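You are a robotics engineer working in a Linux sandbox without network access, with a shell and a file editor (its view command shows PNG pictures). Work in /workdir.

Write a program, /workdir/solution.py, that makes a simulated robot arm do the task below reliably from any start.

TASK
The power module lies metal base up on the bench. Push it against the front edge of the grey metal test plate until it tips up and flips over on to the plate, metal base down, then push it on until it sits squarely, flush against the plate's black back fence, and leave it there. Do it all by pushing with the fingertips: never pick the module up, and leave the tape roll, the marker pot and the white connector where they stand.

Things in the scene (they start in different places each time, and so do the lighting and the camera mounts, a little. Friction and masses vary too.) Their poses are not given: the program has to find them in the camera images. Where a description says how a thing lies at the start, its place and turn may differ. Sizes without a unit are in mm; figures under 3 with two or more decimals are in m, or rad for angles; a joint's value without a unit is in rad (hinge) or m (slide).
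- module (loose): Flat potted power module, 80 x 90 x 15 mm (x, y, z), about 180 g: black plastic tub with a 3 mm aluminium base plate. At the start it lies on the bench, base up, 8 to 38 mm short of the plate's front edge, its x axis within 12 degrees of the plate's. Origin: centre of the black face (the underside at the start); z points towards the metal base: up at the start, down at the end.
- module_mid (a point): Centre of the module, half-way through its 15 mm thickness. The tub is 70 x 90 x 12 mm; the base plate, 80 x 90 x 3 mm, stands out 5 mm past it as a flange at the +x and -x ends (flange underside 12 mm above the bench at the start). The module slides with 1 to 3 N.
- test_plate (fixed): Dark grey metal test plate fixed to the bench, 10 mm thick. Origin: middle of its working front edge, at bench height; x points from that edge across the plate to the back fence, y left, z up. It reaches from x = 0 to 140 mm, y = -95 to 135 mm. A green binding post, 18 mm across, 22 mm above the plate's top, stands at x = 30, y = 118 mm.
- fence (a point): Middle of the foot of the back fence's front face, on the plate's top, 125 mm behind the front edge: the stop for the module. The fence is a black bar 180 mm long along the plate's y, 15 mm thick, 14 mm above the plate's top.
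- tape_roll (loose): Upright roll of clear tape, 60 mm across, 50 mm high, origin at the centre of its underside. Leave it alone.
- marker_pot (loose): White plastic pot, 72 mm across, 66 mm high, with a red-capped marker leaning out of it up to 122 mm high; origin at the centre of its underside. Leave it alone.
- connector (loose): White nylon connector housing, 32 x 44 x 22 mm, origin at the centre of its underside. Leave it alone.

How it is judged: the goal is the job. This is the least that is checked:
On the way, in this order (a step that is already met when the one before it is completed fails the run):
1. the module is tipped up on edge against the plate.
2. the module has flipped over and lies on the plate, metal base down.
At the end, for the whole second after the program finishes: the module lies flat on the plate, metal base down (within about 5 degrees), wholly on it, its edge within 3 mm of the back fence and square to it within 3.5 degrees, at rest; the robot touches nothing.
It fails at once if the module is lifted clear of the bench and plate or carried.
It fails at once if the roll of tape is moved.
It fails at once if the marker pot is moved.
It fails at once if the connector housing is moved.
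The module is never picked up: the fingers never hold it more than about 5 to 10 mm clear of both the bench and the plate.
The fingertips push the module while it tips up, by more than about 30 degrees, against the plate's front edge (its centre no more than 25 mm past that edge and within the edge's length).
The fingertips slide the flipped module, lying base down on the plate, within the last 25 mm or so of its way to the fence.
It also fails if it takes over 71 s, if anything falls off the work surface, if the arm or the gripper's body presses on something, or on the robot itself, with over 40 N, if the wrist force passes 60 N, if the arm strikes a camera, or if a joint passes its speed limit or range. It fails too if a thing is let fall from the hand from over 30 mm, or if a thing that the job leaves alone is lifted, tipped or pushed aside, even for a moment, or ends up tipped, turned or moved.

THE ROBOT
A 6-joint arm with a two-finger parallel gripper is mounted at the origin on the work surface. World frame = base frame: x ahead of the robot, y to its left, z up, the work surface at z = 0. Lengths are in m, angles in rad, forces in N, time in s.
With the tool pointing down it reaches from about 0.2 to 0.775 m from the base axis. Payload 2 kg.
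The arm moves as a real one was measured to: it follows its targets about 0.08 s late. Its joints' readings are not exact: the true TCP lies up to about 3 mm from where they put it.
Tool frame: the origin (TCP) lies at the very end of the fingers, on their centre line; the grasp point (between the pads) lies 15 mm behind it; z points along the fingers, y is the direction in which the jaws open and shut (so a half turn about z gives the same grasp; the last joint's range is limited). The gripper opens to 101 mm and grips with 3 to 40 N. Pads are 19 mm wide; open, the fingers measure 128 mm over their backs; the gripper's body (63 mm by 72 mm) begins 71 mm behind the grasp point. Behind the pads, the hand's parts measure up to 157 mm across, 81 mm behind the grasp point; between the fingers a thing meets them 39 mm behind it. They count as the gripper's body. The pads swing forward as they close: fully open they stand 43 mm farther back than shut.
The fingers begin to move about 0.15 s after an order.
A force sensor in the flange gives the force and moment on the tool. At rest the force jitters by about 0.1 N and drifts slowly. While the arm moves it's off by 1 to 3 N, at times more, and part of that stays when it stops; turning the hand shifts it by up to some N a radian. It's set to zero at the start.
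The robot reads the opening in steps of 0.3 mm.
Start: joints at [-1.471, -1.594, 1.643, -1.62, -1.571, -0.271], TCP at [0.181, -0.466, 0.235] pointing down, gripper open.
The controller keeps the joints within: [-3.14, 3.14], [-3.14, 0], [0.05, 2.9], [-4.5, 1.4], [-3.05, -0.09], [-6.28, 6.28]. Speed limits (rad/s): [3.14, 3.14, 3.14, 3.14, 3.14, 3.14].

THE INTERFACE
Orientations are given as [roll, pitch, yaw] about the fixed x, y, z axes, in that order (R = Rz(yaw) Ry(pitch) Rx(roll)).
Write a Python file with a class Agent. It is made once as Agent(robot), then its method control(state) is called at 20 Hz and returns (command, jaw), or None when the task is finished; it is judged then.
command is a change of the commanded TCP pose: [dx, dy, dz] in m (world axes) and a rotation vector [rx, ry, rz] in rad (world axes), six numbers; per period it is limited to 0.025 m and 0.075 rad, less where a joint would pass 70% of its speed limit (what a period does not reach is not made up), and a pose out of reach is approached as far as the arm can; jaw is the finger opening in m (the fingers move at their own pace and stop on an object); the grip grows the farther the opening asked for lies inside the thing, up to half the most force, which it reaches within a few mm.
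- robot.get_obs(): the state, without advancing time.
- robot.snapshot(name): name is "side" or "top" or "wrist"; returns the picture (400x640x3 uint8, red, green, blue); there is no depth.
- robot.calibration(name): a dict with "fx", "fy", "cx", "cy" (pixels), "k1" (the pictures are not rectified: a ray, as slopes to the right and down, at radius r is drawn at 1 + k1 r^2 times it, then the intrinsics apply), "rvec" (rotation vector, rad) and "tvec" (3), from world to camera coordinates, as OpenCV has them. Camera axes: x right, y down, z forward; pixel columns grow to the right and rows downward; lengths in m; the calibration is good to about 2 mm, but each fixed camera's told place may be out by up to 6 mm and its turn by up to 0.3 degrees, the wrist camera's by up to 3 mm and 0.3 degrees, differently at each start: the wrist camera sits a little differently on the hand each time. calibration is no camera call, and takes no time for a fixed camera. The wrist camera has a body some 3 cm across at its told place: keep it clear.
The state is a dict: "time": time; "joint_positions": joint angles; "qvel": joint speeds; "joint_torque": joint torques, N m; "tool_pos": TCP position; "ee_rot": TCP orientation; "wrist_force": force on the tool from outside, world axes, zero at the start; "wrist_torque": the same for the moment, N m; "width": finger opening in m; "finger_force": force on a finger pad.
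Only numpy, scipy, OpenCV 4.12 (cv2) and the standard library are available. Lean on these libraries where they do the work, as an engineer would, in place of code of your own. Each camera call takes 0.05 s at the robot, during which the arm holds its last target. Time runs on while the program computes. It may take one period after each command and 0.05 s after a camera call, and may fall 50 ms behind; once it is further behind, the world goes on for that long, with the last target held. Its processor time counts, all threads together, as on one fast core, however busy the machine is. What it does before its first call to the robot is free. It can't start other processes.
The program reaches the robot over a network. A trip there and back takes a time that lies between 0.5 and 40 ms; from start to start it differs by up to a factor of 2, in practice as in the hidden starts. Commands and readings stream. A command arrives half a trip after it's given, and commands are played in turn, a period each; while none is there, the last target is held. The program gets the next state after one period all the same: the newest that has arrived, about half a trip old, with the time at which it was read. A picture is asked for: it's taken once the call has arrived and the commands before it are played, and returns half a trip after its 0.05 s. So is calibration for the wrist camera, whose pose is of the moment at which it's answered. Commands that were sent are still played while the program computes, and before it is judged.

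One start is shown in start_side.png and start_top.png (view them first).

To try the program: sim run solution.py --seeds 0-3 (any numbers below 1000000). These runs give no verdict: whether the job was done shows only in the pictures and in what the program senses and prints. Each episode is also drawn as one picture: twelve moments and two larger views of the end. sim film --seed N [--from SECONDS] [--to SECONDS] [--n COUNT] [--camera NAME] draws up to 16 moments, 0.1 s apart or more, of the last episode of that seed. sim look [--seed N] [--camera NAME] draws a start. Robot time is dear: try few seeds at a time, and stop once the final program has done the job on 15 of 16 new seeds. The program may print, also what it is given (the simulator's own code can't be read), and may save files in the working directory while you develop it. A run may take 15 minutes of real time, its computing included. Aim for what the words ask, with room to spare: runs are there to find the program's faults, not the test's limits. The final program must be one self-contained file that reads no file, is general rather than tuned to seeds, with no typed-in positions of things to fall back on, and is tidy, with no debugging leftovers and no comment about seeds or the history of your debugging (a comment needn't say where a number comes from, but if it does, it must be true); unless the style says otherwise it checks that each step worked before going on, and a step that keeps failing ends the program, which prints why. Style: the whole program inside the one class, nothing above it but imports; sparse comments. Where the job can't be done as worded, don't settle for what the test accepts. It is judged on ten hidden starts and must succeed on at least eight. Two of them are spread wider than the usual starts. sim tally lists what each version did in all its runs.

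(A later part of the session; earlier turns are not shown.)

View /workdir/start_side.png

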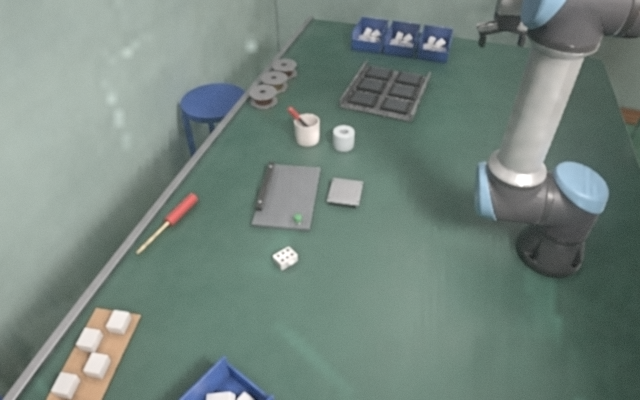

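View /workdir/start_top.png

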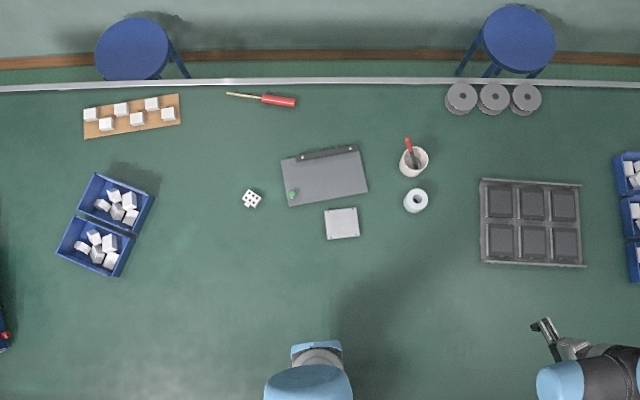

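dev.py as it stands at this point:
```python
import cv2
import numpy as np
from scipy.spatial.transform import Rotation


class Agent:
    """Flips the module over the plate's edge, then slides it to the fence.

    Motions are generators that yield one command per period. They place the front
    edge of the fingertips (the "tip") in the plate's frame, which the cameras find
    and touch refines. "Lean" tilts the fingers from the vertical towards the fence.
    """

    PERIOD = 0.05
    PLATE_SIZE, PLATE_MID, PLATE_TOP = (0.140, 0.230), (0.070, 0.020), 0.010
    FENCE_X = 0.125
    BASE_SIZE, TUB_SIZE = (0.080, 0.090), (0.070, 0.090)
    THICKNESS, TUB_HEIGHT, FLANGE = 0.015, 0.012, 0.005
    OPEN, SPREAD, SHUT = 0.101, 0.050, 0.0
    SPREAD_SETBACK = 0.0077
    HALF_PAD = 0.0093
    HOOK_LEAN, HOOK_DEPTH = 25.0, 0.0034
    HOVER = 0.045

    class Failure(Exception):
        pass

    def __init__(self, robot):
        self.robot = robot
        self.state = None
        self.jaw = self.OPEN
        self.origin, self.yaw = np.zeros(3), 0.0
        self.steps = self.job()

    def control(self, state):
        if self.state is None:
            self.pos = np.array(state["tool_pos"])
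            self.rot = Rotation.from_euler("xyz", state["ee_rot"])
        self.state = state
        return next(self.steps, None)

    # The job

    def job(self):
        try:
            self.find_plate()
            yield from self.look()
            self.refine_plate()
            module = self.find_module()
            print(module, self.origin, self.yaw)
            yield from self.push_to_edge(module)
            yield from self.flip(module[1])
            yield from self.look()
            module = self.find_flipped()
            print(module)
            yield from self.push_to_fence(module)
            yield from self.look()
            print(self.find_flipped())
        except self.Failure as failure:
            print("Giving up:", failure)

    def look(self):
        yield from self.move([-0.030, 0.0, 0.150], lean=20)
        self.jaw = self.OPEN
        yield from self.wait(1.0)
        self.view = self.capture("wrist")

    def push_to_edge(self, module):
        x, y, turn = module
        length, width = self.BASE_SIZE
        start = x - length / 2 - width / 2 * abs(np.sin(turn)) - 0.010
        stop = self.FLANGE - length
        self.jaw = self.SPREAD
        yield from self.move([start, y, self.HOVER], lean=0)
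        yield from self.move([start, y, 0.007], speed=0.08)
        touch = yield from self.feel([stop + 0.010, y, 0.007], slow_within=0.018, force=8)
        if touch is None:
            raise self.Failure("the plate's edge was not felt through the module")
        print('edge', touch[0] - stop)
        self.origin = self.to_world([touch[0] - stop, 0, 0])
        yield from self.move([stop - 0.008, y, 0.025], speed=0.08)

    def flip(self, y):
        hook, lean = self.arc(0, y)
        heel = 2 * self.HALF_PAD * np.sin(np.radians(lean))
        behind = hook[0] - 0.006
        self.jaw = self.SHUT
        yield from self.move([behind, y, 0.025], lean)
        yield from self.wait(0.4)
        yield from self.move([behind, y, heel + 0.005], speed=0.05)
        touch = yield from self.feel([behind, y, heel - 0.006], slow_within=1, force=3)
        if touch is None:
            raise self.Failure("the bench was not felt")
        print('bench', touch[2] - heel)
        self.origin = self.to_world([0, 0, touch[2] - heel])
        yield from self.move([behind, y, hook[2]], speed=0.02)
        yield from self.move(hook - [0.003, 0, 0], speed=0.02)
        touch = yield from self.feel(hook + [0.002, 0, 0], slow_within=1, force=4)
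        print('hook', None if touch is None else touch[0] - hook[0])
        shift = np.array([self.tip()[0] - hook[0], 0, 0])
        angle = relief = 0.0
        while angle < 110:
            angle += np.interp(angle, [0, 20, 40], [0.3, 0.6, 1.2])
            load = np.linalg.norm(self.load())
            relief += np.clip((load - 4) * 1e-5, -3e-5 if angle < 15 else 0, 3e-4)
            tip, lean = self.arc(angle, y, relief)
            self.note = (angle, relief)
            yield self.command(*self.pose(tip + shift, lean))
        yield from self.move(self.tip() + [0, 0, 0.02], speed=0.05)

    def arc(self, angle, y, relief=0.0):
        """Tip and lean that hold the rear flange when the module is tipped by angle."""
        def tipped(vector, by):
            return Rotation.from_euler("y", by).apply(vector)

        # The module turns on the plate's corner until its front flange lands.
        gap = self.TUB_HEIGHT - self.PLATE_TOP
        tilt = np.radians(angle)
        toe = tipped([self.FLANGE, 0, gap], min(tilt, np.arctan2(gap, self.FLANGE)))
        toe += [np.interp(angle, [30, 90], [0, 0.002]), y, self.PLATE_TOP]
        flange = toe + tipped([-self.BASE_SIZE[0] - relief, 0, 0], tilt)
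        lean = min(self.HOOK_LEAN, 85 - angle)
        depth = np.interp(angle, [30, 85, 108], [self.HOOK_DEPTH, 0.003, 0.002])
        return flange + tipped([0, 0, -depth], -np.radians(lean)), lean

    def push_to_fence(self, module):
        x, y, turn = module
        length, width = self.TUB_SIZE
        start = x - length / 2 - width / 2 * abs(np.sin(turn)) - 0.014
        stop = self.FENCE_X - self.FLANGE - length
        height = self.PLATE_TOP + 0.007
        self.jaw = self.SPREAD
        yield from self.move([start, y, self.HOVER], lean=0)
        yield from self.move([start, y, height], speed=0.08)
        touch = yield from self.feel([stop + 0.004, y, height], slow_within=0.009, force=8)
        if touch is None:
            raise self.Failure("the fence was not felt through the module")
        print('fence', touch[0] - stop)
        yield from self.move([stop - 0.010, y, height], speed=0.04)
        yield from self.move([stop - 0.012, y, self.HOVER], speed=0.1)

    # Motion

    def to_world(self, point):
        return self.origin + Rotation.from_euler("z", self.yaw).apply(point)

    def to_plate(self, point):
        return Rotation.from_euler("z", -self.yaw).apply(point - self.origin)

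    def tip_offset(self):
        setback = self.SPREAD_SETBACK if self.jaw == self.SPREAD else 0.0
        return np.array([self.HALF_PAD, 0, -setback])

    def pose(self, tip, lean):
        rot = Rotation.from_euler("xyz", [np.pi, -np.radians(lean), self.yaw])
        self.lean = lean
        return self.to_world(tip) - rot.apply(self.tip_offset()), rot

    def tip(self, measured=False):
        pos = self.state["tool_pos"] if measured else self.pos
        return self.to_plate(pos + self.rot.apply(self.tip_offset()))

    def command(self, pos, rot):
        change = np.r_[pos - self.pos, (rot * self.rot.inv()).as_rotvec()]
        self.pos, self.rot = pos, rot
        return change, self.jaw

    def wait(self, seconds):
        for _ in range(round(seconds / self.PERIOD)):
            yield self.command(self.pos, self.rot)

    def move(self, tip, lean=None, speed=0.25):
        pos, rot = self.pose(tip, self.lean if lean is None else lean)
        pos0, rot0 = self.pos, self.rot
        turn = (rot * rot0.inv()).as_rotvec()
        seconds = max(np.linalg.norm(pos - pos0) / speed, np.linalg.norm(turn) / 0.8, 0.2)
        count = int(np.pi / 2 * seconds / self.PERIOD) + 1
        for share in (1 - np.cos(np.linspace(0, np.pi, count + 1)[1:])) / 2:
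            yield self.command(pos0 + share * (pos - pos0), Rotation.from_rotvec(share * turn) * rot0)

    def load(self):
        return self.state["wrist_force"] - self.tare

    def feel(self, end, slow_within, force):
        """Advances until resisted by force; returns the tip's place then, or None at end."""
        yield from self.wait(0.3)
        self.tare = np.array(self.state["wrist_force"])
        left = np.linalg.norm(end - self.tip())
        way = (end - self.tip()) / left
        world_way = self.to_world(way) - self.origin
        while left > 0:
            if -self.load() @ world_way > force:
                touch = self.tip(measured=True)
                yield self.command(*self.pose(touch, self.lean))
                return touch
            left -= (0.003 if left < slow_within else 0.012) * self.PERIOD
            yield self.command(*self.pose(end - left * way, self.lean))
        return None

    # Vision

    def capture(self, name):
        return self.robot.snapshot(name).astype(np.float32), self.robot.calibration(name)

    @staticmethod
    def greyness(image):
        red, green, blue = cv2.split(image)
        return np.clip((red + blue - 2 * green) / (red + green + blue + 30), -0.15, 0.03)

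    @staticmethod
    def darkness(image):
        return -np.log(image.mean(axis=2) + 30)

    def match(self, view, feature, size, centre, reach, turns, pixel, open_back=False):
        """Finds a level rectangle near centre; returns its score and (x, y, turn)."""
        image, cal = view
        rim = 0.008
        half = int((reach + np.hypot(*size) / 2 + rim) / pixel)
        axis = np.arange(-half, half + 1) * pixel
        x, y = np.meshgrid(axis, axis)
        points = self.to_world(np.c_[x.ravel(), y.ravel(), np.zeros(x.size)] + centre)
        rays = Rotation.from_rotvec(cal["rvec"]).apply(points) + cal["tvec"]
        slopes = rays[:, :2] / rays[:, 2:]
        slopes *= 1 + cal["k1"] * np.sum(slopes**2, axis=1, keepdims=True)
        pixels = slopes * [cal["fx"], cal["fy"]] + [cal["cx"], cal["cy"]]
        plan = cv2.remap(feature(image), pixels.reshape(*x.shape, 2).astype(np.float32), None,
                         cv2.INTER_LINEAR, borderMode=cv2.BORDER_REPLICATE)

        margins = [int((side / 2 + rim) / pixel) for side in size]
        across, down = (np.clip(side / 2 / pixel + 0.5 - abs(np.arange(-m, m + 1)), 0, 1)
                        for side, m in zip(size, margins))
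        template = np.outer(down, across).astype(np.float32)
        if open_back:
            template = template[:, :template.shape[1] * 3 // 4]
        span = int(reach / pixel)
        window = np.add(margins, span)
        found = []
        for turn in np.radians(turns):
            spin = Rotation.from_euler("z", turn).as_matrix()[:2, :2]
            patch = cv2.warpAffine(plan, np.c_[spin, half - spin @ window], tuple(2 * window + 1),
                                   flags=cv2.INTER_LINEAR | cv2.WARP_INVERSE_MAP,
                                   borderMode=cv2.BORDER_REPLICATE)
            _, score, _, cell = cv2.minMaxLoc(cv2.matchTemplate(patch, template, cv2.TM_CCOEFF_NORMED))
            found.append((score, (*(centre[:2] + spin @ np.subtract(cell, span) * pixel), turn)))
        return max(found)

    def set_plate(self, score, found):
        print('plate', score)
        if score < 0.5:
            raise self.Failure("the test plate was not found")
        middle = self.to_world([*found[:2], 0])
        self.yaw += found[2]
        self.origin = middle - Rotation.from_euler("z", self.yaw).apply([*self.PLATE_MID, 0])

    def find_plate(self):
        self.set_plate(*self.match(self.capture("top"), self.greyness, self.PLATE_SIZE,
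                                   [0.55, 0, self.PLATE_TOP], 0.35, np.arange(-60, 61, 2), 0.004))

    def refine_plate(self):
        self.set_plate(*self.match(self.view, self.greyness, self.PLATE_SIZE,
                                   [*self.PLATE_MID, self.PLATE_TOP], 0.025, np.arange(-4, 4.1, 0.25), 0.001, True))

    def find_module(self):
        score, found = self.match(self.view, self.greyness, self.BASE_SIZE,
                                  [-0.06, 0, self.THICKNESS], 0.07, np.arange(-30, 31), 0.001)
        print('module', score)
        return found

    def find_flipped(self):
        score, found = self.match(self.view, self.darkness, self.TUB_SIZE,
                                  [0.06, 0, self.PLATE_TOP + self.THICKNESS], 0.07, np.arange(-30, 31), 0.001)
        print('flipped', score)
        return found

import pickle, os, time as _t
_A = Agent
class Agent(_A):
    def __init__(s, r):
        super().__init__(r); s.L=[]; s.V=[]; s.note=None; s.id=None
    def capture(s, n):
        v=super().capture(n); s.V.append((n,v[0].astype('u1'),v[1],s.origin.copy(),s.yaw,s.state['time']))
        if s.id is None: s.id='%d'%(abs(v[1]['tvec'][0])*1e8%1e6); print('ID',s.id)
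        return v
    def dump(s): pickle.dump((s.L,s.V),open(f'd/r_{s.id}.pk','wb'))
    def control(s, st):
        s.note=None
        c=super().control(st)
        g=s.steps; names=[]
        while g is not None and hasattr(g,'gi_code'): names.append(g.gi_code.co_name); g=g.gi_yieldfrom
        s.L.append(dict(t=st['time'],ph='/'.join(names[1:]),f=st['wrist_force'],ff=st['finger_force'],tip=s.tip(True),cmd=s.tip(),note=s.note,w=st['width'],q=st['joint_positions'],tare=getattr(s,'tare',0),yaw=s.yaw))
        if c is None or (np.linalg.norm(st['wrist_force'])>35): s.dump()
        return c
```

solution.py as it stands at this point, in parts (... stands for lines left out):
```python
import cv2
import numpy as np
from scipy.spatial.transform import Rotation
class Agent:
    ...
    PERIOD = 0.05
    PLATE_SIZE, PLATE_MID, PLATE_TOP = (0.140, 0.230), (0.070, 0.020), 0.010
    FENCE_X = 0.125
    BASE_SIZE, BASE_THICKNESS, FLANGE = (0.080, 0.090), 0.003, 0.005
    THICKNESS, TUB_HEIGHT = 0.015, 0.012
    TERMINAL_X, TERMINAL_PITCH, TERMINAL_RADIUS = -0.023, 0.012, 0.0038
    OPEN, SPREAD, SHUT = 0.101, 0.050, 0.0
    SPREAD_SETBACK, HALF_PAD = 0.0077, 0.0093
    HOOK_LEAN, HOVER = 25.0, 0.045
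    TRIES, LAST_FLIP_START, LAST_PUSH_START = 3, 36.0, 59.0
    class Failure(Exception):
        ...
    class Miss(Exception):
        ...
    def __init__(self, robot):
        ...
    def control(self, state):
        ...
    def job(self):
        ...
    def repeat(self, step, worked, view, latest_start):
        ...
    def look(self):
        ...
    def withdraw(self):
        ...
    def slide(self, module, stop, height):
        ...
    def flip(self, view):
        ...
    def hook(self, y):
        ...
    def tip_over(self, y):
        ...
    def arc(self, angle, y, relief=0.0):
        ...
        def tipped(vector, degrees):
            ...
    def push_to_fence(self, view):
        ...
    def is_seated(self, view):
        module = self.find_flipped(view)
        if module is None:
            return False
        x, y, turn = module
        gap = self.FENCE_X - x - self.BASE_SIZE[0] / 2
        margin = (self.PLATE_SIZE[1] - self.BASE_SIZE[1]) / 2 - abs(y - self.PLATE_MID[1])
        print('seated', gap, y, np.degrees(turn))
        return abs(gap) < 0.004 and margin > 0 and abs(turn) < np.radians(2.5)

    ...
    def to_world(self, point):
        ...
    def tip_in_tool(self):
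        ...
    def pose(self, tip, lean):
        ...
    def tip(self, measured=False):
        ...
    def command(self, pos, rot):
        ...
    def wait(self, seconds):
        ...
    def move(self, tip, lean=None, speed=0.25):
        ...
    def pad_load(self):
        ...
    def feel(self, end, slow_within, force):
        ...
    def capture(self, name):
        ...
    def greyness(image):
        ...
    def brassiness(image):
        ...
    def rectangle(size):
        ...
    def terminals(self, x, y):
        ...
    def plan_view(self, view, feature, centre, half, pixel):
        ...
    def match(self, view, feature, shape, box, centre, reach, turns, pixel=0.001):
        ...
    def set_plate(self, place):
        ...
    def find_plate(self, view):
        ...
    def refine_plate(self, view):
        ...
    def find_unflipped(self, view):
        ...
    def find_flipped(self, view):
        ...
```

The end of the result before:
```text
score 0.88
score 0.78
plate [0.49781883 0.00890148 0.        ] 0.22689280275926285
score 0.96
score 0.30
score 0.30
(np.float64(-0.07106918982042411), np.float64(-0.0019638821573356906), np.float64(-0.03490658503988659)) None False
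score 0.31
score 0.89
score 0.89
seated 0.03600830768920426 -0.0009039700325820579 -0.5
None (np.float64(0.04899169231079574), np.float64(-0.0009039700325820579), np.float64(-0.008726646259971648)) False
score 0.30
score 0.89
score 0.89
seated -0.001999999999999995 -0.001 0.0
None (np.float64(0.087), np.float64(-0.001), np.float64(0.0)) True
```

```bash
cd /workdir; sed -i 's/return abs(gap) < 0.004 and/return gap < 0.004 and/' solution.py; sed -i "s/tare=getattr(s,'tare',0)/tare=0/" wrap.txt; cat solution.py wrap.txt > dev.py; sim run dev.py --seeds 2-5 | sed 's/np.float64//g'
```

```text
seed 2: ran (41.73 s, 0.45 s of it while the program computed)
  peaks (forces smoothed over 0.04 s; joint_speed as a share of its limit): {'wrist_N': 12.01, 'joint_speed': 0.37}
  printed:
    ID 446858
    score 0.88
    score 0.85
    plate [0.5335794  0.00451265 0.        ] -0.20943951023931956
    score 0.96
    edge ((-0.06495621950051503), (0.01022547203179467), (-0.19198621771937624)) 0.0029561593338975345
    bench 0.00029581697654169556
    hook 0.00026237696329185767
    score 0.88
    score 0.88
    fence ((0.04914876994976647), (0.017095344582573023), (-0.008726646259971648)) 1.0050012013887444e-05
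    score 0.89
    seated -0.0021473230262049822 0.016763736233634814 -0.5
    Done: the module lies base down against the fence.
seed 3: ran (41.78 s, 0.4 s of it while the program computed)
  peaks (forces smoothed over 0.04 s; joint_speed as a share of its limit): {'wrist_N': 11.78, 'joint_speed': 0.32}
  printed:
    ID 660030
    score 0.84
    score 0.80
    plate [0.52869302 0.01094473 0.        ] 0.039269908169872414
    score 0.96
    edge ((-0.07522968654562799), (-0.0012846706326828132), (-0.13962634015954636)) 0.001113903544731773
    bench 1.624403067438697e-05
    hook 0.00031740315267878016
    score 0.89
    score 0.89
    fence ((0.049), (0.005), (0.0)) 7.68484433776237e-05
    score 0.89
    seated -0.0029999999999999957 0.005 0.0
    Done: the module lies base down against the fence.
seed 4: ran (40.41 s, 0.43 s of it while the program computed)
  peaks (forces smoothed over 0.04 s; joint_speed as a share of its limit): {'wrist_N': 11.39, 'joint_speed': 0.38}
  printed:
    ID 755728
    score 0.85
    score 0.80
    plate [5.70371601e-01 6.27732030e-05 0.00000000e+00] -0.2138028333693054
    score 0.95
    edge ((-0.06453220046377267), (-0.004701400666996172), (-0.12217304763960307)) 0.0002317405835041142
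    bench 0.0004473189216940253
    hook 0.0002516209430470928
    score 0.89
    score 0.89
    fence ((0.04899169231079574), (0.0009039700325820579), (0.008726646259971648)) 3.466451273158311e-05
    score 0.89
    seated -0.001999999999999995 0.001 0.0
    Done: the module lies base down against the fence.
seed 5: ran (41.73 s, 0.41 s of it while the program computed)
  peaks (forces smoothed over 0.04 s; joint_speed as a share of its limit): {'wrist_N': 12.09, 'joint_speed': 0.36}
  printed:
    ID 485461
    score 0.87
    score 0.84
    plate [0.5017657  0.15418339 0.        ] -0.10908307824964561
    score 0.96
    edge ((-0.07586218089412106), (-0.003954090940355597), (-0.19198621771937624)) -0.0015061945337371124
    bench 0.0003088470401113319
    hook 0.0002839189773982814
    score 0.88
    score 0.88
    fence ((0.049), (0.004), (0.0)) -6.708913520302173e-06
    score 0.88
    seated -0.002033878064726123 0.003764231233800589 -0.5
    Done: the module lies base down against the fence.
seed 2 drawn, picture: /workdir/pics/film_8_2.png
seed 3 drawn, picture: /workdir/pics/film_8_3.png
seed 4 drawn, picture: /workdir/pics/film_8_4.png
seed 5 drawn, picture: /workdir/pics/film_8_5.png
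4 run
```

View /workdir/pics/film_8_5.png

```bash
cd /workdir; cat > summ.py <<'E'
import pickle,sys,numpy as np,cv2
np.set_printoptions(precision=1,suppress=True,linewidth=200)
I=[]
for id in sys.argv[1:]:
    L,V=pickle.load(open(f'd/r_{id}.pk','rb'))
    N=[l for l in L if l['note']]
    print(id,'load@',np.array([2*min(N,key=lambda l:abs(l['note'][0]-a))['ff'] for a in (2,5,10,15,20,30,45,60,75,90,95,100,105,110,114)]),'max %.1f'%max(2*l['ff'] for l in N),'relief %.2f %.2f'%(min(l['note'][1] for l in N)*1e3,max(l['note'][1] for l in N)*1e3), 'slide',[round(float(np.percentile([2*l['ff'] for l in L if l['ph'].endswith(k+'/slide/feel')],80)),1) for k in('flip','fence')],'q3max %.2f'%max(l['q'][2] for l in L))
    I.append(np.hstack([v[1][:300,60:580,::-1] for v in (V[1],V[2],V[-1])]))
cv2.imwrite('m.png',np.vstack(I))
E
python3 summ.py 446858 660030 755728 485461; sim film --seed 5 --from 20 --to 28 --n 16 --camera wrist
```

View /workdir/m.png

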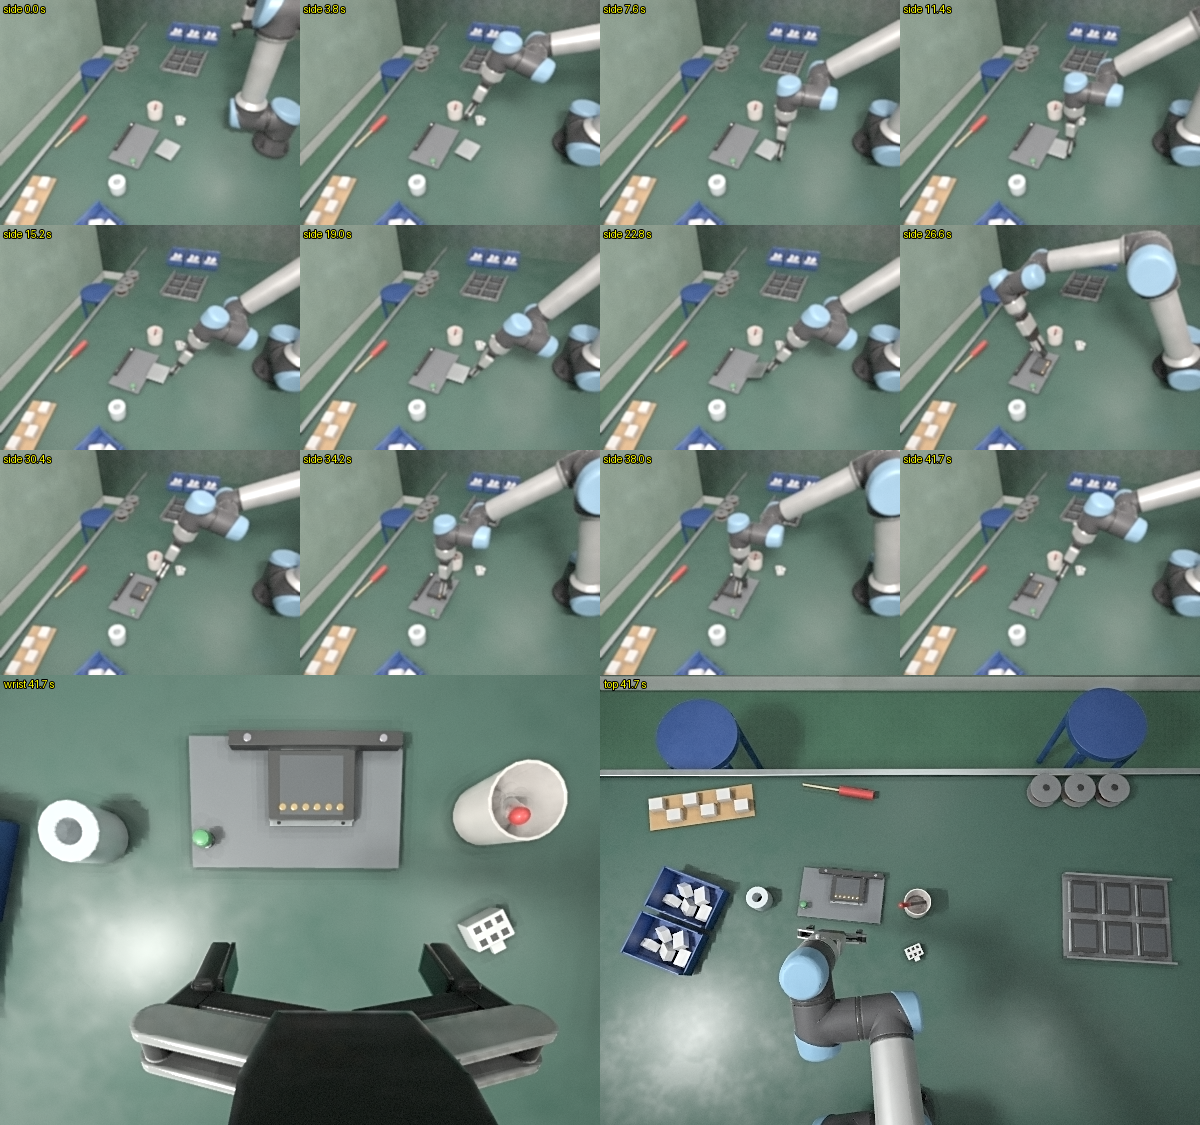

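```text
446858 load@ [1.2 1.8 2.3 2.5 2.4 1.4 1.  0.6 0.4 0.1 0.1 0.  0.  0.  0. ] max 4.2 relief -0.36 0.01 slide [1.0, 1.5] q3max 2.59
660030 load@ [1.1 1.7 2.3 2.6 2.6 1.6 1.2 0.8 0.5 0.2 0.1 0.  0.  0.  0. ] max 3.7 relief -0.37 0.01 slide [1.0, 1.3] q3max 2.64
755728 load@ [1.2 1.8 2.3 2.5 2.4 1.4 1.  0.7 0.4 0.1 0.1 0.  0.  0.  0. ] max 4.1 relief -0.37 0.01 slide [0.8, 1.0] q3max 2.52
485461 load@ [1.2 1.6 2.2 2.5 2.4 1.4 0.9 0.6 0.3 0.1 0.1 0.  0.  0.  0. ] max 3.9 relief -0.40 0.01 slide [1.0, 1.1] q3max 2.58
picture: /workdir/pics/part_0_5.png
```

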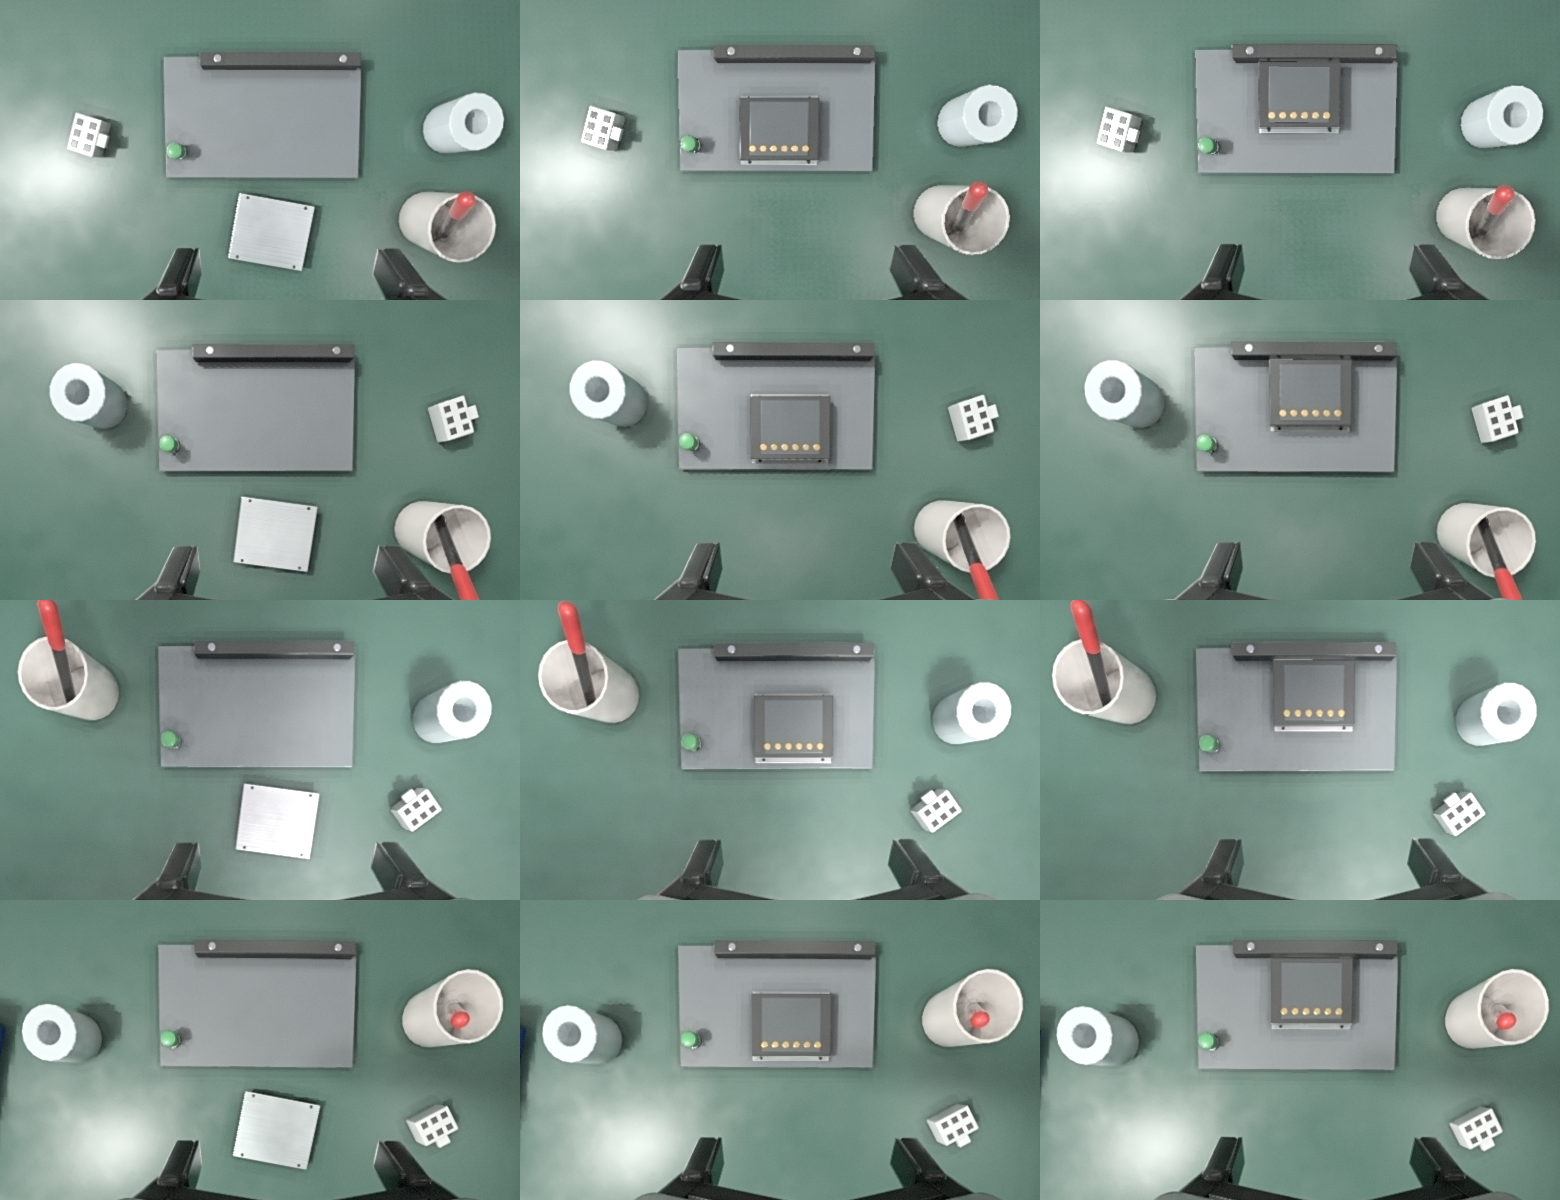

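```bash
cd /workdir; for s in $(seq 100 147); do f=$(sim look --seed $s --camera top | awk '{print $2}'); cp $f d/top_$s.png; done
cat > t3.py <<'E'
import pickle,numpy as np,cv2,io,contextlib
from solution import Agent
c=pickle.load(open('d/p0_top.pk','rb'));I=[]
for s in range(100,148):
    im=cv2.imread(f'd/top_{s}.png');a=Agent(None);b=io.StringIO()
    with contextlib.redirect_stdout(b): a.find_plate((im[...,::-1].astype('f4'),c))
    print(s,b.getvalue().strip(),a.origin.round(3),round(np.degrees(a.yaw)))
    P=a.to_world([[0,-.095,.01],[.14,-.095,.01],[.14,.135,.01],[0,.135,.01]])
    uv=cv2.projectPoints(P,np.array(c['rvec']),np.array(c['tvec']),np.array([[c['fx'],0,c['cx']],[0,c['fy'],c['cy']],[0,0,1]]),np.array([c['k1'],0,0,0]))[0]
    for p in uv[:,0]: cv2.circle(im,tuple(p.round().astype(int).tolist()),2,(0,0,255),-1)
    I.append(im[100:300,180:460])
cv2.imwrite('m.png',np.vstack([np.hstack(I[i:i+6]) for i in range(0,48,6)]))
E
python3 t3.py
cat > kin.py <<'E'
import numpy as np
from scipy.optimize import least_squares
from scipy.spatial.transform import Rotation as R
d=[.1625,0,0,.1333,.0997,.0996];a=[0,-.425,-.3922,0,0,0];al=[np.pi/2,0,0,np.pi/2,-np.pi/2,0]
def fk(q):
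    T=np.diag([-1.,-1,1,1]);O=[]
    for i in range(6):
        c,s,ca,sa=np.cos(q[i]),np.sin(q[i]),np.cos(al[i]),np.sin(al[i])
        T=T@np.array([[c,-s*ca,s*sa,a[i]*c],[s,c*ca,-c*sa,a[i]*s],[0,sa,ca,d[i]],[0,0,0,1]]);O.append(T)
    return O
q0=np.array([-0.437988,-2.01828,2.313564,-2.184468,-1.425204,-0.414588])
T=fk(q0)[-1];Rt=R.from_euler('xyz',[np.pi,-np.radians(20),0]).as_matrix()
off=T[:3,:3].T@([.43,0,.15]-T[:3,3]);Ro=T[:3,:3].T@Rt;print(off.round(4))
def ik(p,lean,yaw):
    Rt=R.from_euler('xyz',[np.pi,-np.radians(lean),np.radians(yaw)])
    def f(q):
        T=fk(q)[-1];return np.r_[T[:3,3]+T[:3,:3]@off-p,(R.from_matrix(T[:3,:3]@Ro)*Rt.inv()).as_rotvec()]
    r=least_squares(f,q0);O=fk(r.x)
    return r.x.round(2),'err %.3f'%np.linalg.norm(r.fun),'wrist r %.3f'%np.hypot(*O[4][:2,3])
for l in(30,40,43,45):print('probe',l,ik([.37,0,.03 if l>30 else .004],l,0))
for x in(.42,.45,.48,.5):
  for yaw in(-25,0,25): print('hook',x,yaw,ik([x-.09*np.cos(np.radians(yaw)),-.09*np.sin(np.radians(yaw)),.005],25,yaw))
for x in(.6,.65,.68):
  for l in(-29,-10): print('end',x,l,ik([x+.03,.15,.11],l,0))
E
python3 kin.py
```

View /workdir/m.png

View /workdir/pics/part_0_5.png

```text
100 score 0.82 [0.531 0.129 0.   ] -14
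101 score 0.77 [0.594 0.07  0.   ] 2
102 score 0.81 [0.541 0.045 0.   ] -6
103 score 0.81 [ 0.539 -0.111  0.   ] 8
104 score 0.85 [0.478 0.171 0.   ] -12
105 score 0.75 [0.544 0.057 0.   ] -4
106 score 0.87 [ 0.48  -0.109  0.   ] -6
107 score 0.86 [0.515 0.07  0.   ] 4
108 score 0.79 [0.513 0.104 0.   ] -10
109 score 0.81 [0.526 0.185 0.   ] -8
110 score 0.84 [0.586 0.059 0.   ] -2
111 score 0.84 [0.526 0.047 0.   ] 2
112 score 0.81 [0.556 0.073 0.   ] -16
113 score 0.86 [ 0.526 -0.047  0.   ] -2
114 score 0.82 [ 0.485 -0.138  0.   ] 2
115 score 0.76 [0.535 0.119 0.   ] 8
116 score 0.80 [0.565 0.191 0.   ] 12
117 score 0.83 [ 0.507 -0.017  0.   ] -4
118 score 0.86 [0.501 0.1   0.   ] -8
119 score 0.82 [0.574 0.146 0.   ] -10
120 score 0.85 [0.503 0.017 0.   ] 4
121 score 0.82 [ 0.561 -0.028  0.   ] 2
122 score 0.85 [0.533 0.01  0.   ] -8
123 score 0.84 [ 0.505 -0.011  0.   ] -12
124 score 0.82 [0.516 0.    0.   ] 6
125 score 0.86 [ 0.576 -0.025  0.   ] -10
126 score 0.80 [0.548 0.192 0.   ] 12
127 score 0.81 [ 0.469 -0.128  0.   ] 10
128 score 0.79 [ 0.604 -0.056  0.   ] -4
129 score 0.86 [0.498 0.005 0.   ] 12
130 score 0.89 [ 0.494 -0.135  0.   ] -6
131 score 0.85 [0.613 0.077 0.   ] -12
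132 score 0.85 [0.527 0.003 0.   ] 12
133 score 0.88 [0.519 0.021 0.   ] -8
134 score 0.83 [ 0.498 -0.022  0.   ] 6
135 score 0.84 [ 0.584 -0.078  0.   ] 14
136 score 0.80 [ 0.582 -0.14   0.   ] -6
137 score 0.78 [0.523 0.019 0.   ] 2
138 score 0.87 [ 0.572 -0.036  0.   ] 12
139 score 0.83 [0.5  0.11 0.  ] -16
140 score 0.78 [0.487 0.113 0.   ] -10
141 score 0.87 [0.485 0.17  0.   ] -10
142 score 0.81 [ 0.553 -0.122  0.   ] 12
143 score 0.74 [0.578 0.198 0.   ] 4
144 score 0.80 [ 0.491 -0.037  0.   ] -12
145 score 0.83 [ 0.519 -0.137  0.   ] -12
146 score 0.83 [ 0.476 -0.02   0.   ] 0
147 score 0.85 [0.552 0.116 0.   ] 0
[-0.0006 -0.0006  0.2334]
probe 30 (array([-0.72, -2.11,  2.89, -2.76, -1.24, -0.65]), 'err 0.000', 'wrist r 0.203')
probe 40 (array([-1.03, -2.78,  2.95, -2.14, -0.99, -0.91]), 'err 0.000', 'wrist r 0.155')
probe 43 (array([-1.21, -3.18,  2.93, -1.64, -0.88, -1.1 ]), 'err 0.000', 'wrist r 0.142')
probe 45 (array([-1.46, -3.47,  2.85, -1.05, -0.79, -1.42]), 'err 0.000', 'wrist r 0.134')
hook 0.42 -25 (array([-0.18, -1.98,  2.8 , -2.82, -1.68,  0.23]), 'err 0.000', 'wrist r 0.232')
hook 0.42 0 (array([-0.79, -2.39,  2.86, -2.35, -1.27, -0.74]), 'err 0.000', 'wrist r 0.189')
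hook 0.42 25 (array([-1.05, -2.17,  2.74, -2.18, -1.14, -1.47]), 'err 0.000', 'wrist r 0.232')
hook 0.45 -25 (array([-0.16, -1.84,  2.74, -2.89, -1.69,  0.26]), 'err 0.000', 'wrist r 0.259')
hook 0.45 0 (array([-0.66, -2.11,  2.82, -2.63, -1.31, -0.61]), 'err 0.000', 'wrist r 0.219')
hook 0.45 25 (array([-0.93, -2.  ,  2.7 , -2.37, -1.14, -1.34]), 'err 0.000', 'wrist r 0.260')
hook 0.48 -25 (array([-0.14, -1.73,  2.67, -2.93, -1.7 ,  0.27]), 'err 0.000', 'wrist r 0.287')
hook 0.48 0 (array([-0.57, -1.92,  2.76, -2.79, -1.34, -0.52]), 'err 0.000', 'wrist r 0.249')
hook 0.48 25 (array([-0.83, -1.86,  2.64, -2.49, -1.16, -1.24]), 'err 0.000', 'wrist r 0.288')
hook 0.5 -25 (array([-0.13, -1.67,  2.62, -2.94, -1.7 ,  0.28]), 'err 0.000', 'wrist r 0.306')
hook 0.5 0 (array([-0.52, -1.82,  2.71, -2.85, -1.36, -0.48]), 'err 0.000', 'wrist r 0.269')
hook 0.5 25 (array([-0.78, -1.78,  2.6 , -2.56, -1.16, -1.18]), 'err 0.000', 'wrist r 0.307')
end 0.6 -29 (array([ 0.02, -0.74,  0.73, -1.06, -1.56,  0.02]), 'err 0.000', 'wrist r 0.805')
end 0.6 -10 (array([ 0.02, -1.06,  1.26, -1.6 , -1.57,  0.02]), 'err 0.000', 'wrist r 0.703')
end 0.65 -29 (array([ 0.02, -0.5 ,  0.28, -0.85, -1.56,  0.02]), 'err 0.000', 'wrist r 0.854')
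end 0.65 -10 (array([ 0.02, -0.93,  1.06, -1.52, -1.57,  0.02]), 'err 0.000', 'wrist r 0.752')
end 0.68 -29 (array([ 0.02, -0.35,  0.  , -0.72, -1.56,  0.01]), 'err 0.019', 'wrist r 0.865')
end 0.68 -10 (array([ 0.02, -0.85,  0.92, -1.46, -1.57,  0.02]), 'err 0.000', 'wrist r 0.782')
```

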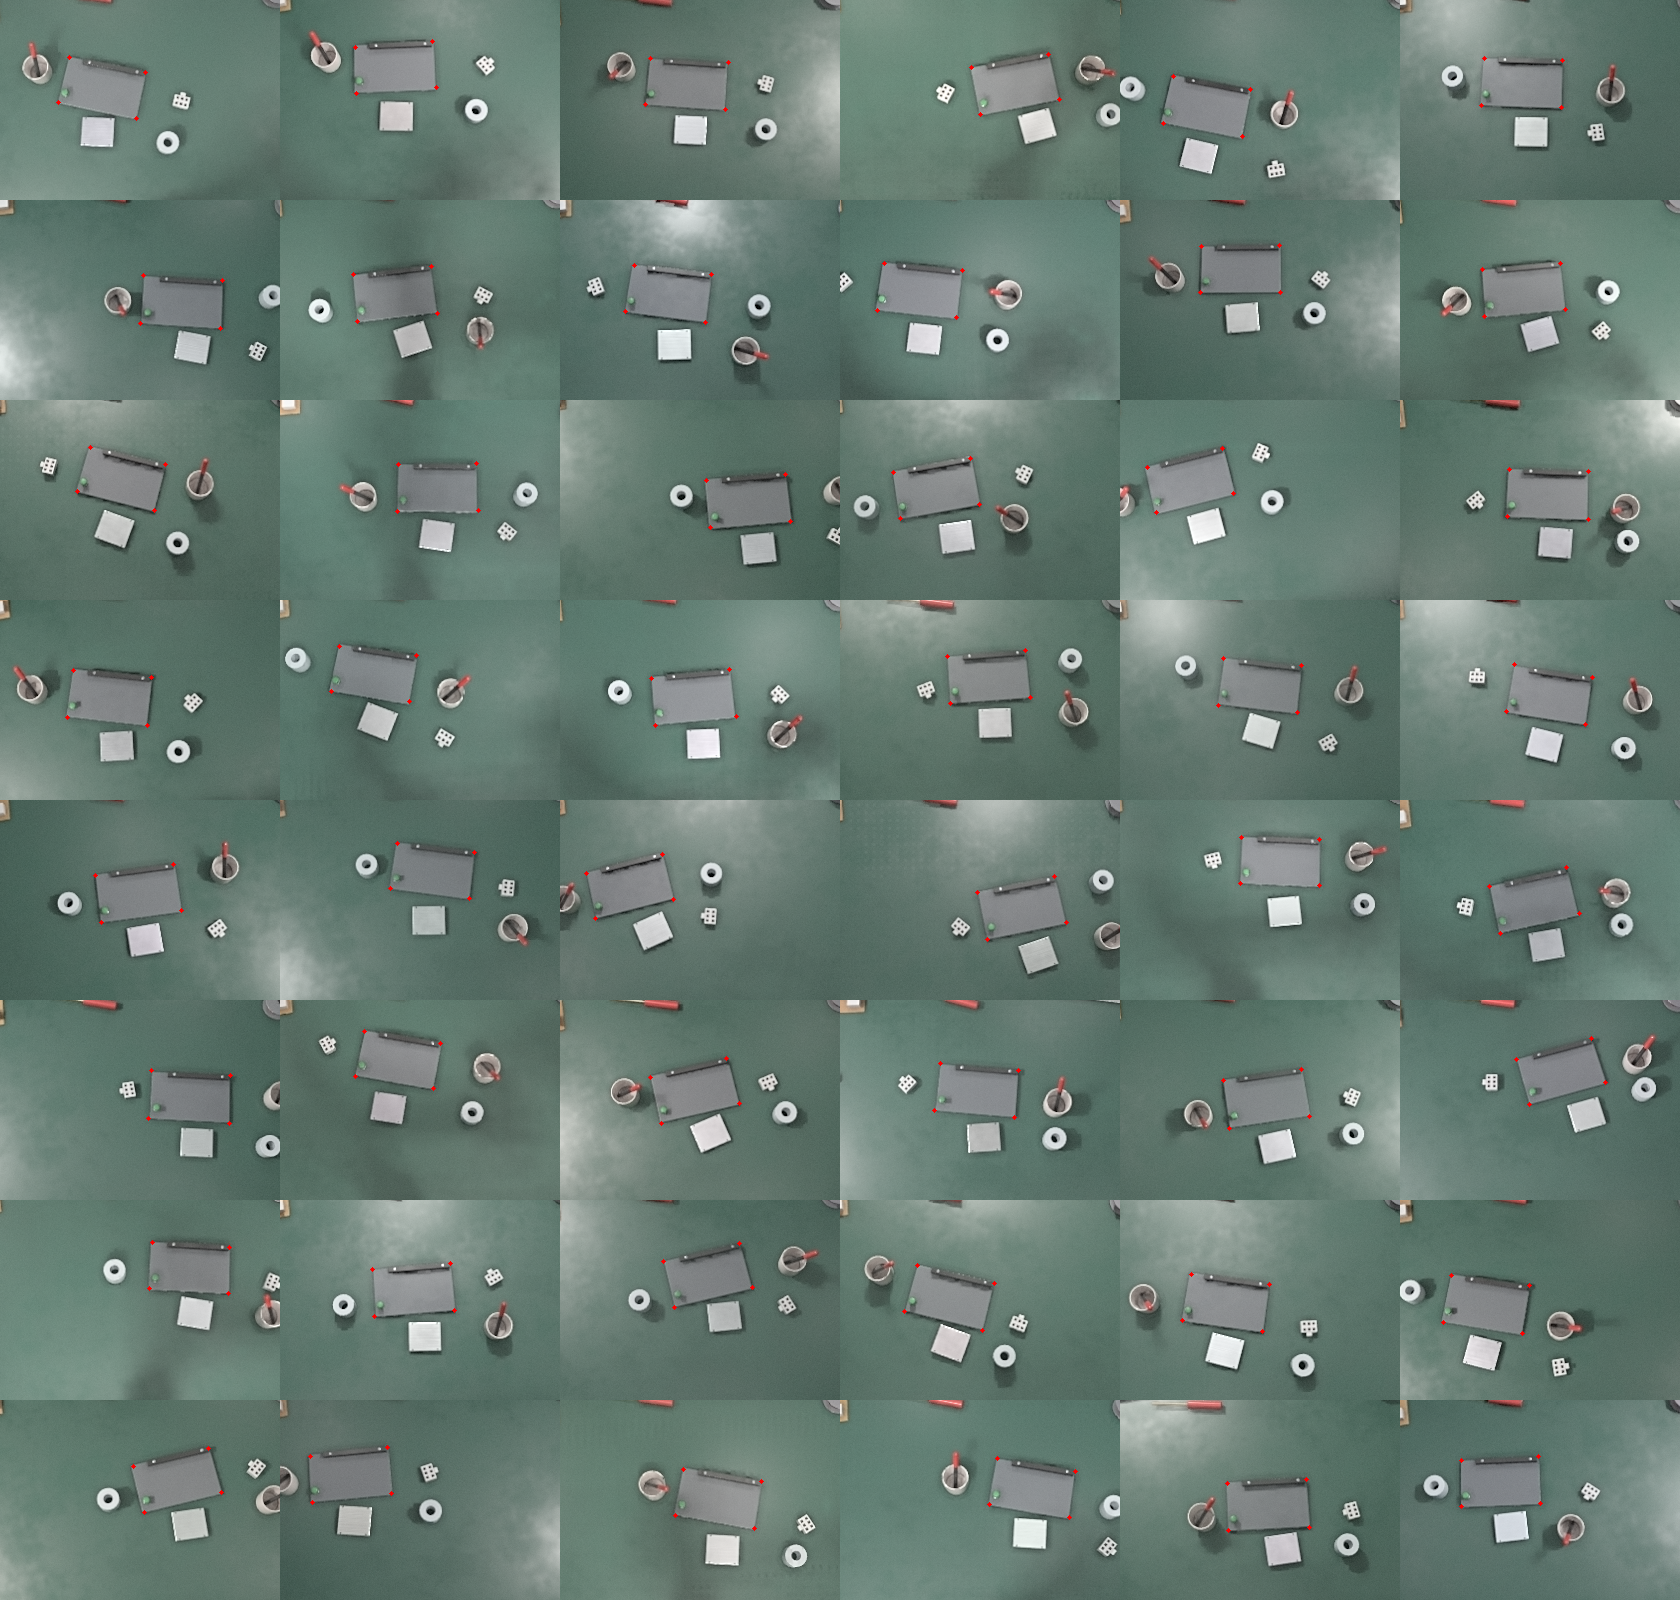

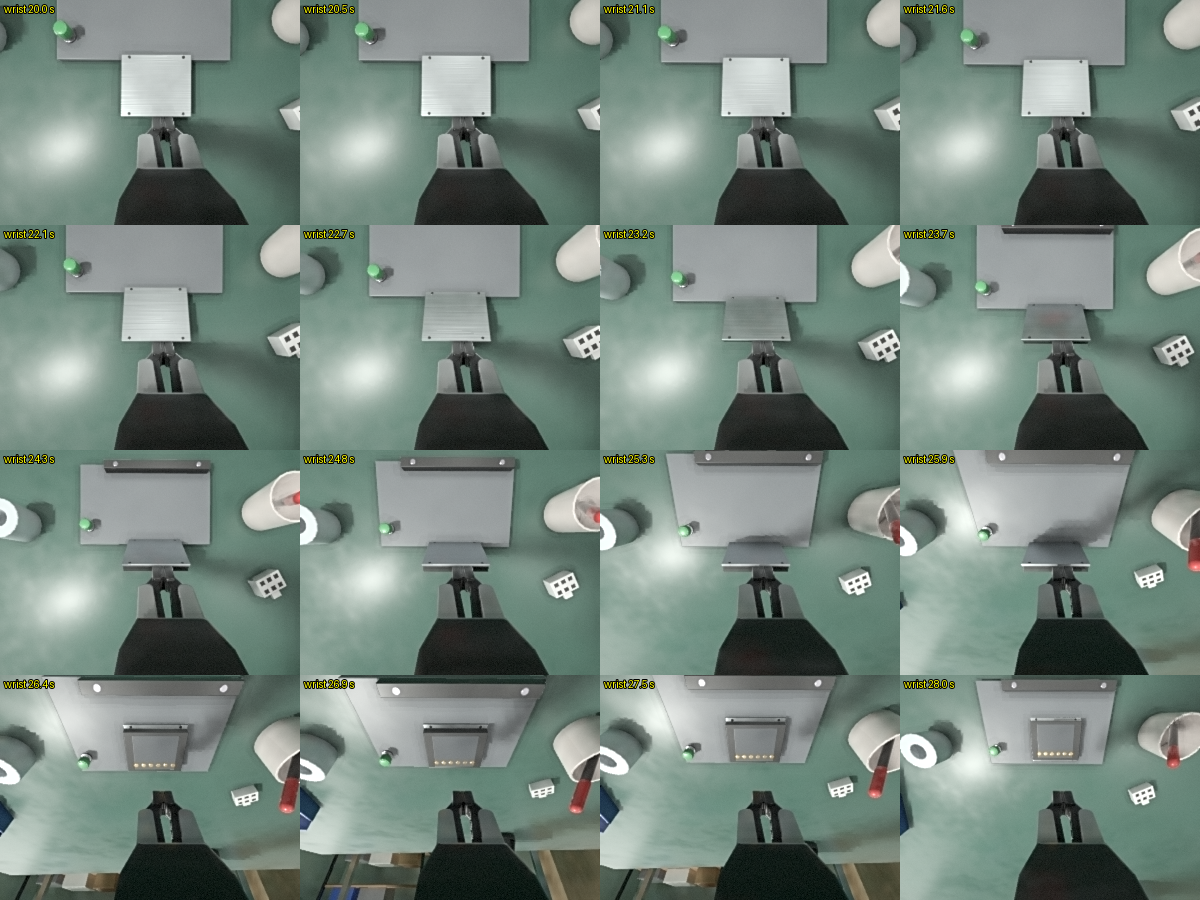

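```bash
cd /workdir; cat > t4.py <<'E'
import pickle,numpy as np,sys,io,contextlib,cv2
from solution import Agent
from multiprocessing import Pool
cv2.setNumThreads(1)
def go(k):
    id,gx,gy=k
    L,V=pickle.load(open(f'd/r_{id}.pk','rb'))
    v=[(x[1].astype('f4'),x[2]) for x in V];out=[]
    Y,X=np.mgrid[:400,:640];rng=np.random.default_rng(0)
    for pk in(0,.9):
        g=pk/(1+((X-gx)**2+(Y-gy)**2)/70**2)[...,None]**1.5
        w=[(np.clip(i+(255-i)*g+rng.normal(0,1.5,i.shape[:2])[...,None]*pk,0,255).astype('f4'),c) for i,c in v]
        b=io.StringIO()
        with contextlib.redirect_stdout(b):
            a=Agent(None);a.find_plate(v[0])
            try:a.refine_plate(w[1])
            except Exception: return k,'noplate'
            m=a.find_unflipped(w[1]);f=a.find_flipped(w[2])
        n=[np.nan]*3;m=m or n;f=f or n
        out.append(np.r_[a.origin[:2]*1e3,np.degrees(a.yaw),a.to_world([*m[:2],0])[:2]*1e3,np.degrees(m[2]+a.yaw),a.to_world([*f[:2],0])[:2]*1e3])
    return k,(out[1]-out[0]).round(1).tolist(),[l[6:] for l in b.getvalue().split('\n') if l.startswith('score')][1:]
for r in Pool(4).map(go,[(i,x,y) for i in(446858,755728) for x in(230,285,340,420) for y in(120,175,230,280)]):print(*r)
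E
python3 t4.py
```

```text
(446858, 230, 120) [0.3, -0.1, 0.8, 0.4, -0.0, 0.7, 0.1, 0.5] ['0.81', '0.95', '0.88']
(446858, 230, 175) [0.3, -0.1, 0.8, 0.4, -0.0, 0.7, 0.1, 0.5] ['0.79', '0.92', '0.88']
(446858, 230, 230) [0.0, -0.4, 0.3, 0.3, 0.3, 0.2, 0.1, 0.8] ['0.79', '0.91', '0.88']
(446858, 230, 280) [0.0, -0.4, 0.3, 0.3, 0.3, 0.2, 0.1, 0.8] ['0.82', '0.93', '0.88']
(446858, 285, 120) [0.3, 0.2, 0.5, 0.1, -0.3, 0.5, 0.1, 0.6] ['0.83', '0.93', '0.84']
(446858, 285, 175) [-0.7, 0.1, 0.8, 0.3, -0.2, 0.7, 0.1, 0.5] ['0.74', '0.83', '0.83']
(446858, 285, 230) [0.0, 0.0, 0.0, 0.8, -0.3, 1.0, 0.0, 0.0] ['0.74', '0.78', '0.88']
(446858, 285, 280) [0.0, 0.0, 0.0, 0.0, 0.0, 0.0, 0.0, 0.0] ['0.81', '0.84', '0.88']
(446858, 340, 120) [-1.0, 0.6, -0.2, 0.8, 0.2, 0.7, -0.2, 0.1] ['0.74', '0.93', '0.84']
(446858, 340, 175) [-1.0, 0.6, -0.2, 0.4, -0.7, 0.7, -0.2, 0.1] ['0.63', '0.80', '0.83']
(446858, 340, 230) [-0.0, 0.4, -0.2, 0.5, -0.5, 0.7, -0.2, 0.1] ['0.72', '0.89', '0.88']
(446858, 340, 280) [-0.0, 0.4, -0.2, -0.5, -0.2, 0.7, -0.2, 0.1] ['0.81', '0.80', '0.89']
(446858, 420, 120) [-3.6, -18.0, 0.3, 0.5, -0.5, 0.2, 0.1, 0.8] ['0.69', '0.95', '0.88']
(446858, 420, 175) [-0.1, 1.1, -0.7, 1.0, -0.4, 1.2, -0.2, 0.4] ['0.61', '0.91', '0.88']
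(446858, 420, 230) [-0.0, 0.4, -0.2, 0.5, -0.5, 0.7, -0.2, 0.1] ['0.74', '0.88', '0.88']
(446858, 420, 280) [-0.0, 0.4, -0.2, 0.5, -0.5, 0.7, -0.2, 0.1] ['0.81', '0.91', '0.89']
(755728, 230, 120) [0.5, 0.7, 1.0, 0.2, -0.5, 0.0, 0.3, -0.2] ['0.83', '0.95', '0.88']
(755728, 230, 175) [0.3, 0.4, 0.5, 0.1, -0.3, -0.5, 0.2, -0.1] ['0.77', '0.94', '0.89']
(755728, 230, 230) [-0.9, -0.4, 0.5, 0.5, 0.5, -0.5, 0.2, -0.1] ['0.74', '0.93', '0.89']
(755728, 230, 280) [0.0, -0.3, 0.2, 0.2, 0.3, -0.8, 0.1, -0.0] ['0.77', '0.94', '0.89']
(755728, 285, 120) [-0.7, 0.6, 0.5, 0.0, -0.4, -0.5, 0.2, -0.1] ['0.78', '0.93', '0.85']
(755728, 285, 175) [-0.9, -0.4, 0.5, 0.2, -0.4, -0.5, 0.2, -0.1] ['0.66', '0.85', '0.86']
(755728, 285, 230) [-0.9, -0.4, 0.5, 0.5, 0.5, -0.5, 0.2, -0.1] ['0.70', '0.82', '0.89']
(755728, 285, 280) [-1.0, 0.2, 0.0, -0.0, -0.1, 0.0, 0.0, 0.0] ['0.76', '0.88', '0.89']
(755728, 340, 120) [-1.0, 0.2, 0.0, -0.0, -0.1, 0.0, 0.0, 0.0] ['0.67', '0.93', '0.87']
(755728, 340, 175) [-1.0, 0.2, 0.0, -0.0, -0.1, 0.0, 0.0, 0.0] ['0.59', '0.84', '0.87']
(755728, 340, 230) [-1.0, 0.2, 0.0, -0.1, -0.2, -1.0, 0.0, 0.0] ['0.69', '0.89', '0.89']
(755728, 340, 280) [-1.0, 0.2, 0.0, -0.0, -0.1, 0.0, 0.0, 0.0] ['0.76', '0.85', '0.89']
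(755728, 420, 120) [-5.6, -23.8, -0.5, 0.4, -0.9, -0.5, -0.3, -0.7] ['0.69', '0.94', '0.88']
(755728, 420, 175) [-1.0, 0.2, 0.0, -0.1, -0.2, -1.0, 0.0, 0.0] ['0.61', '0.91', '0.89']
(755728, 420, 230) [-1.0, 0.2, 0.0, -0.1, -0.2, -1.0, 0.0, 0.0] ['0.72', '0.89', '0.89']
(755728, 420, 280) [0.0, 0.0, 0.0, -0.1, -0.1, -1.0, 0.0, 0.0] ['0.77', '0.91', '0.89']
```

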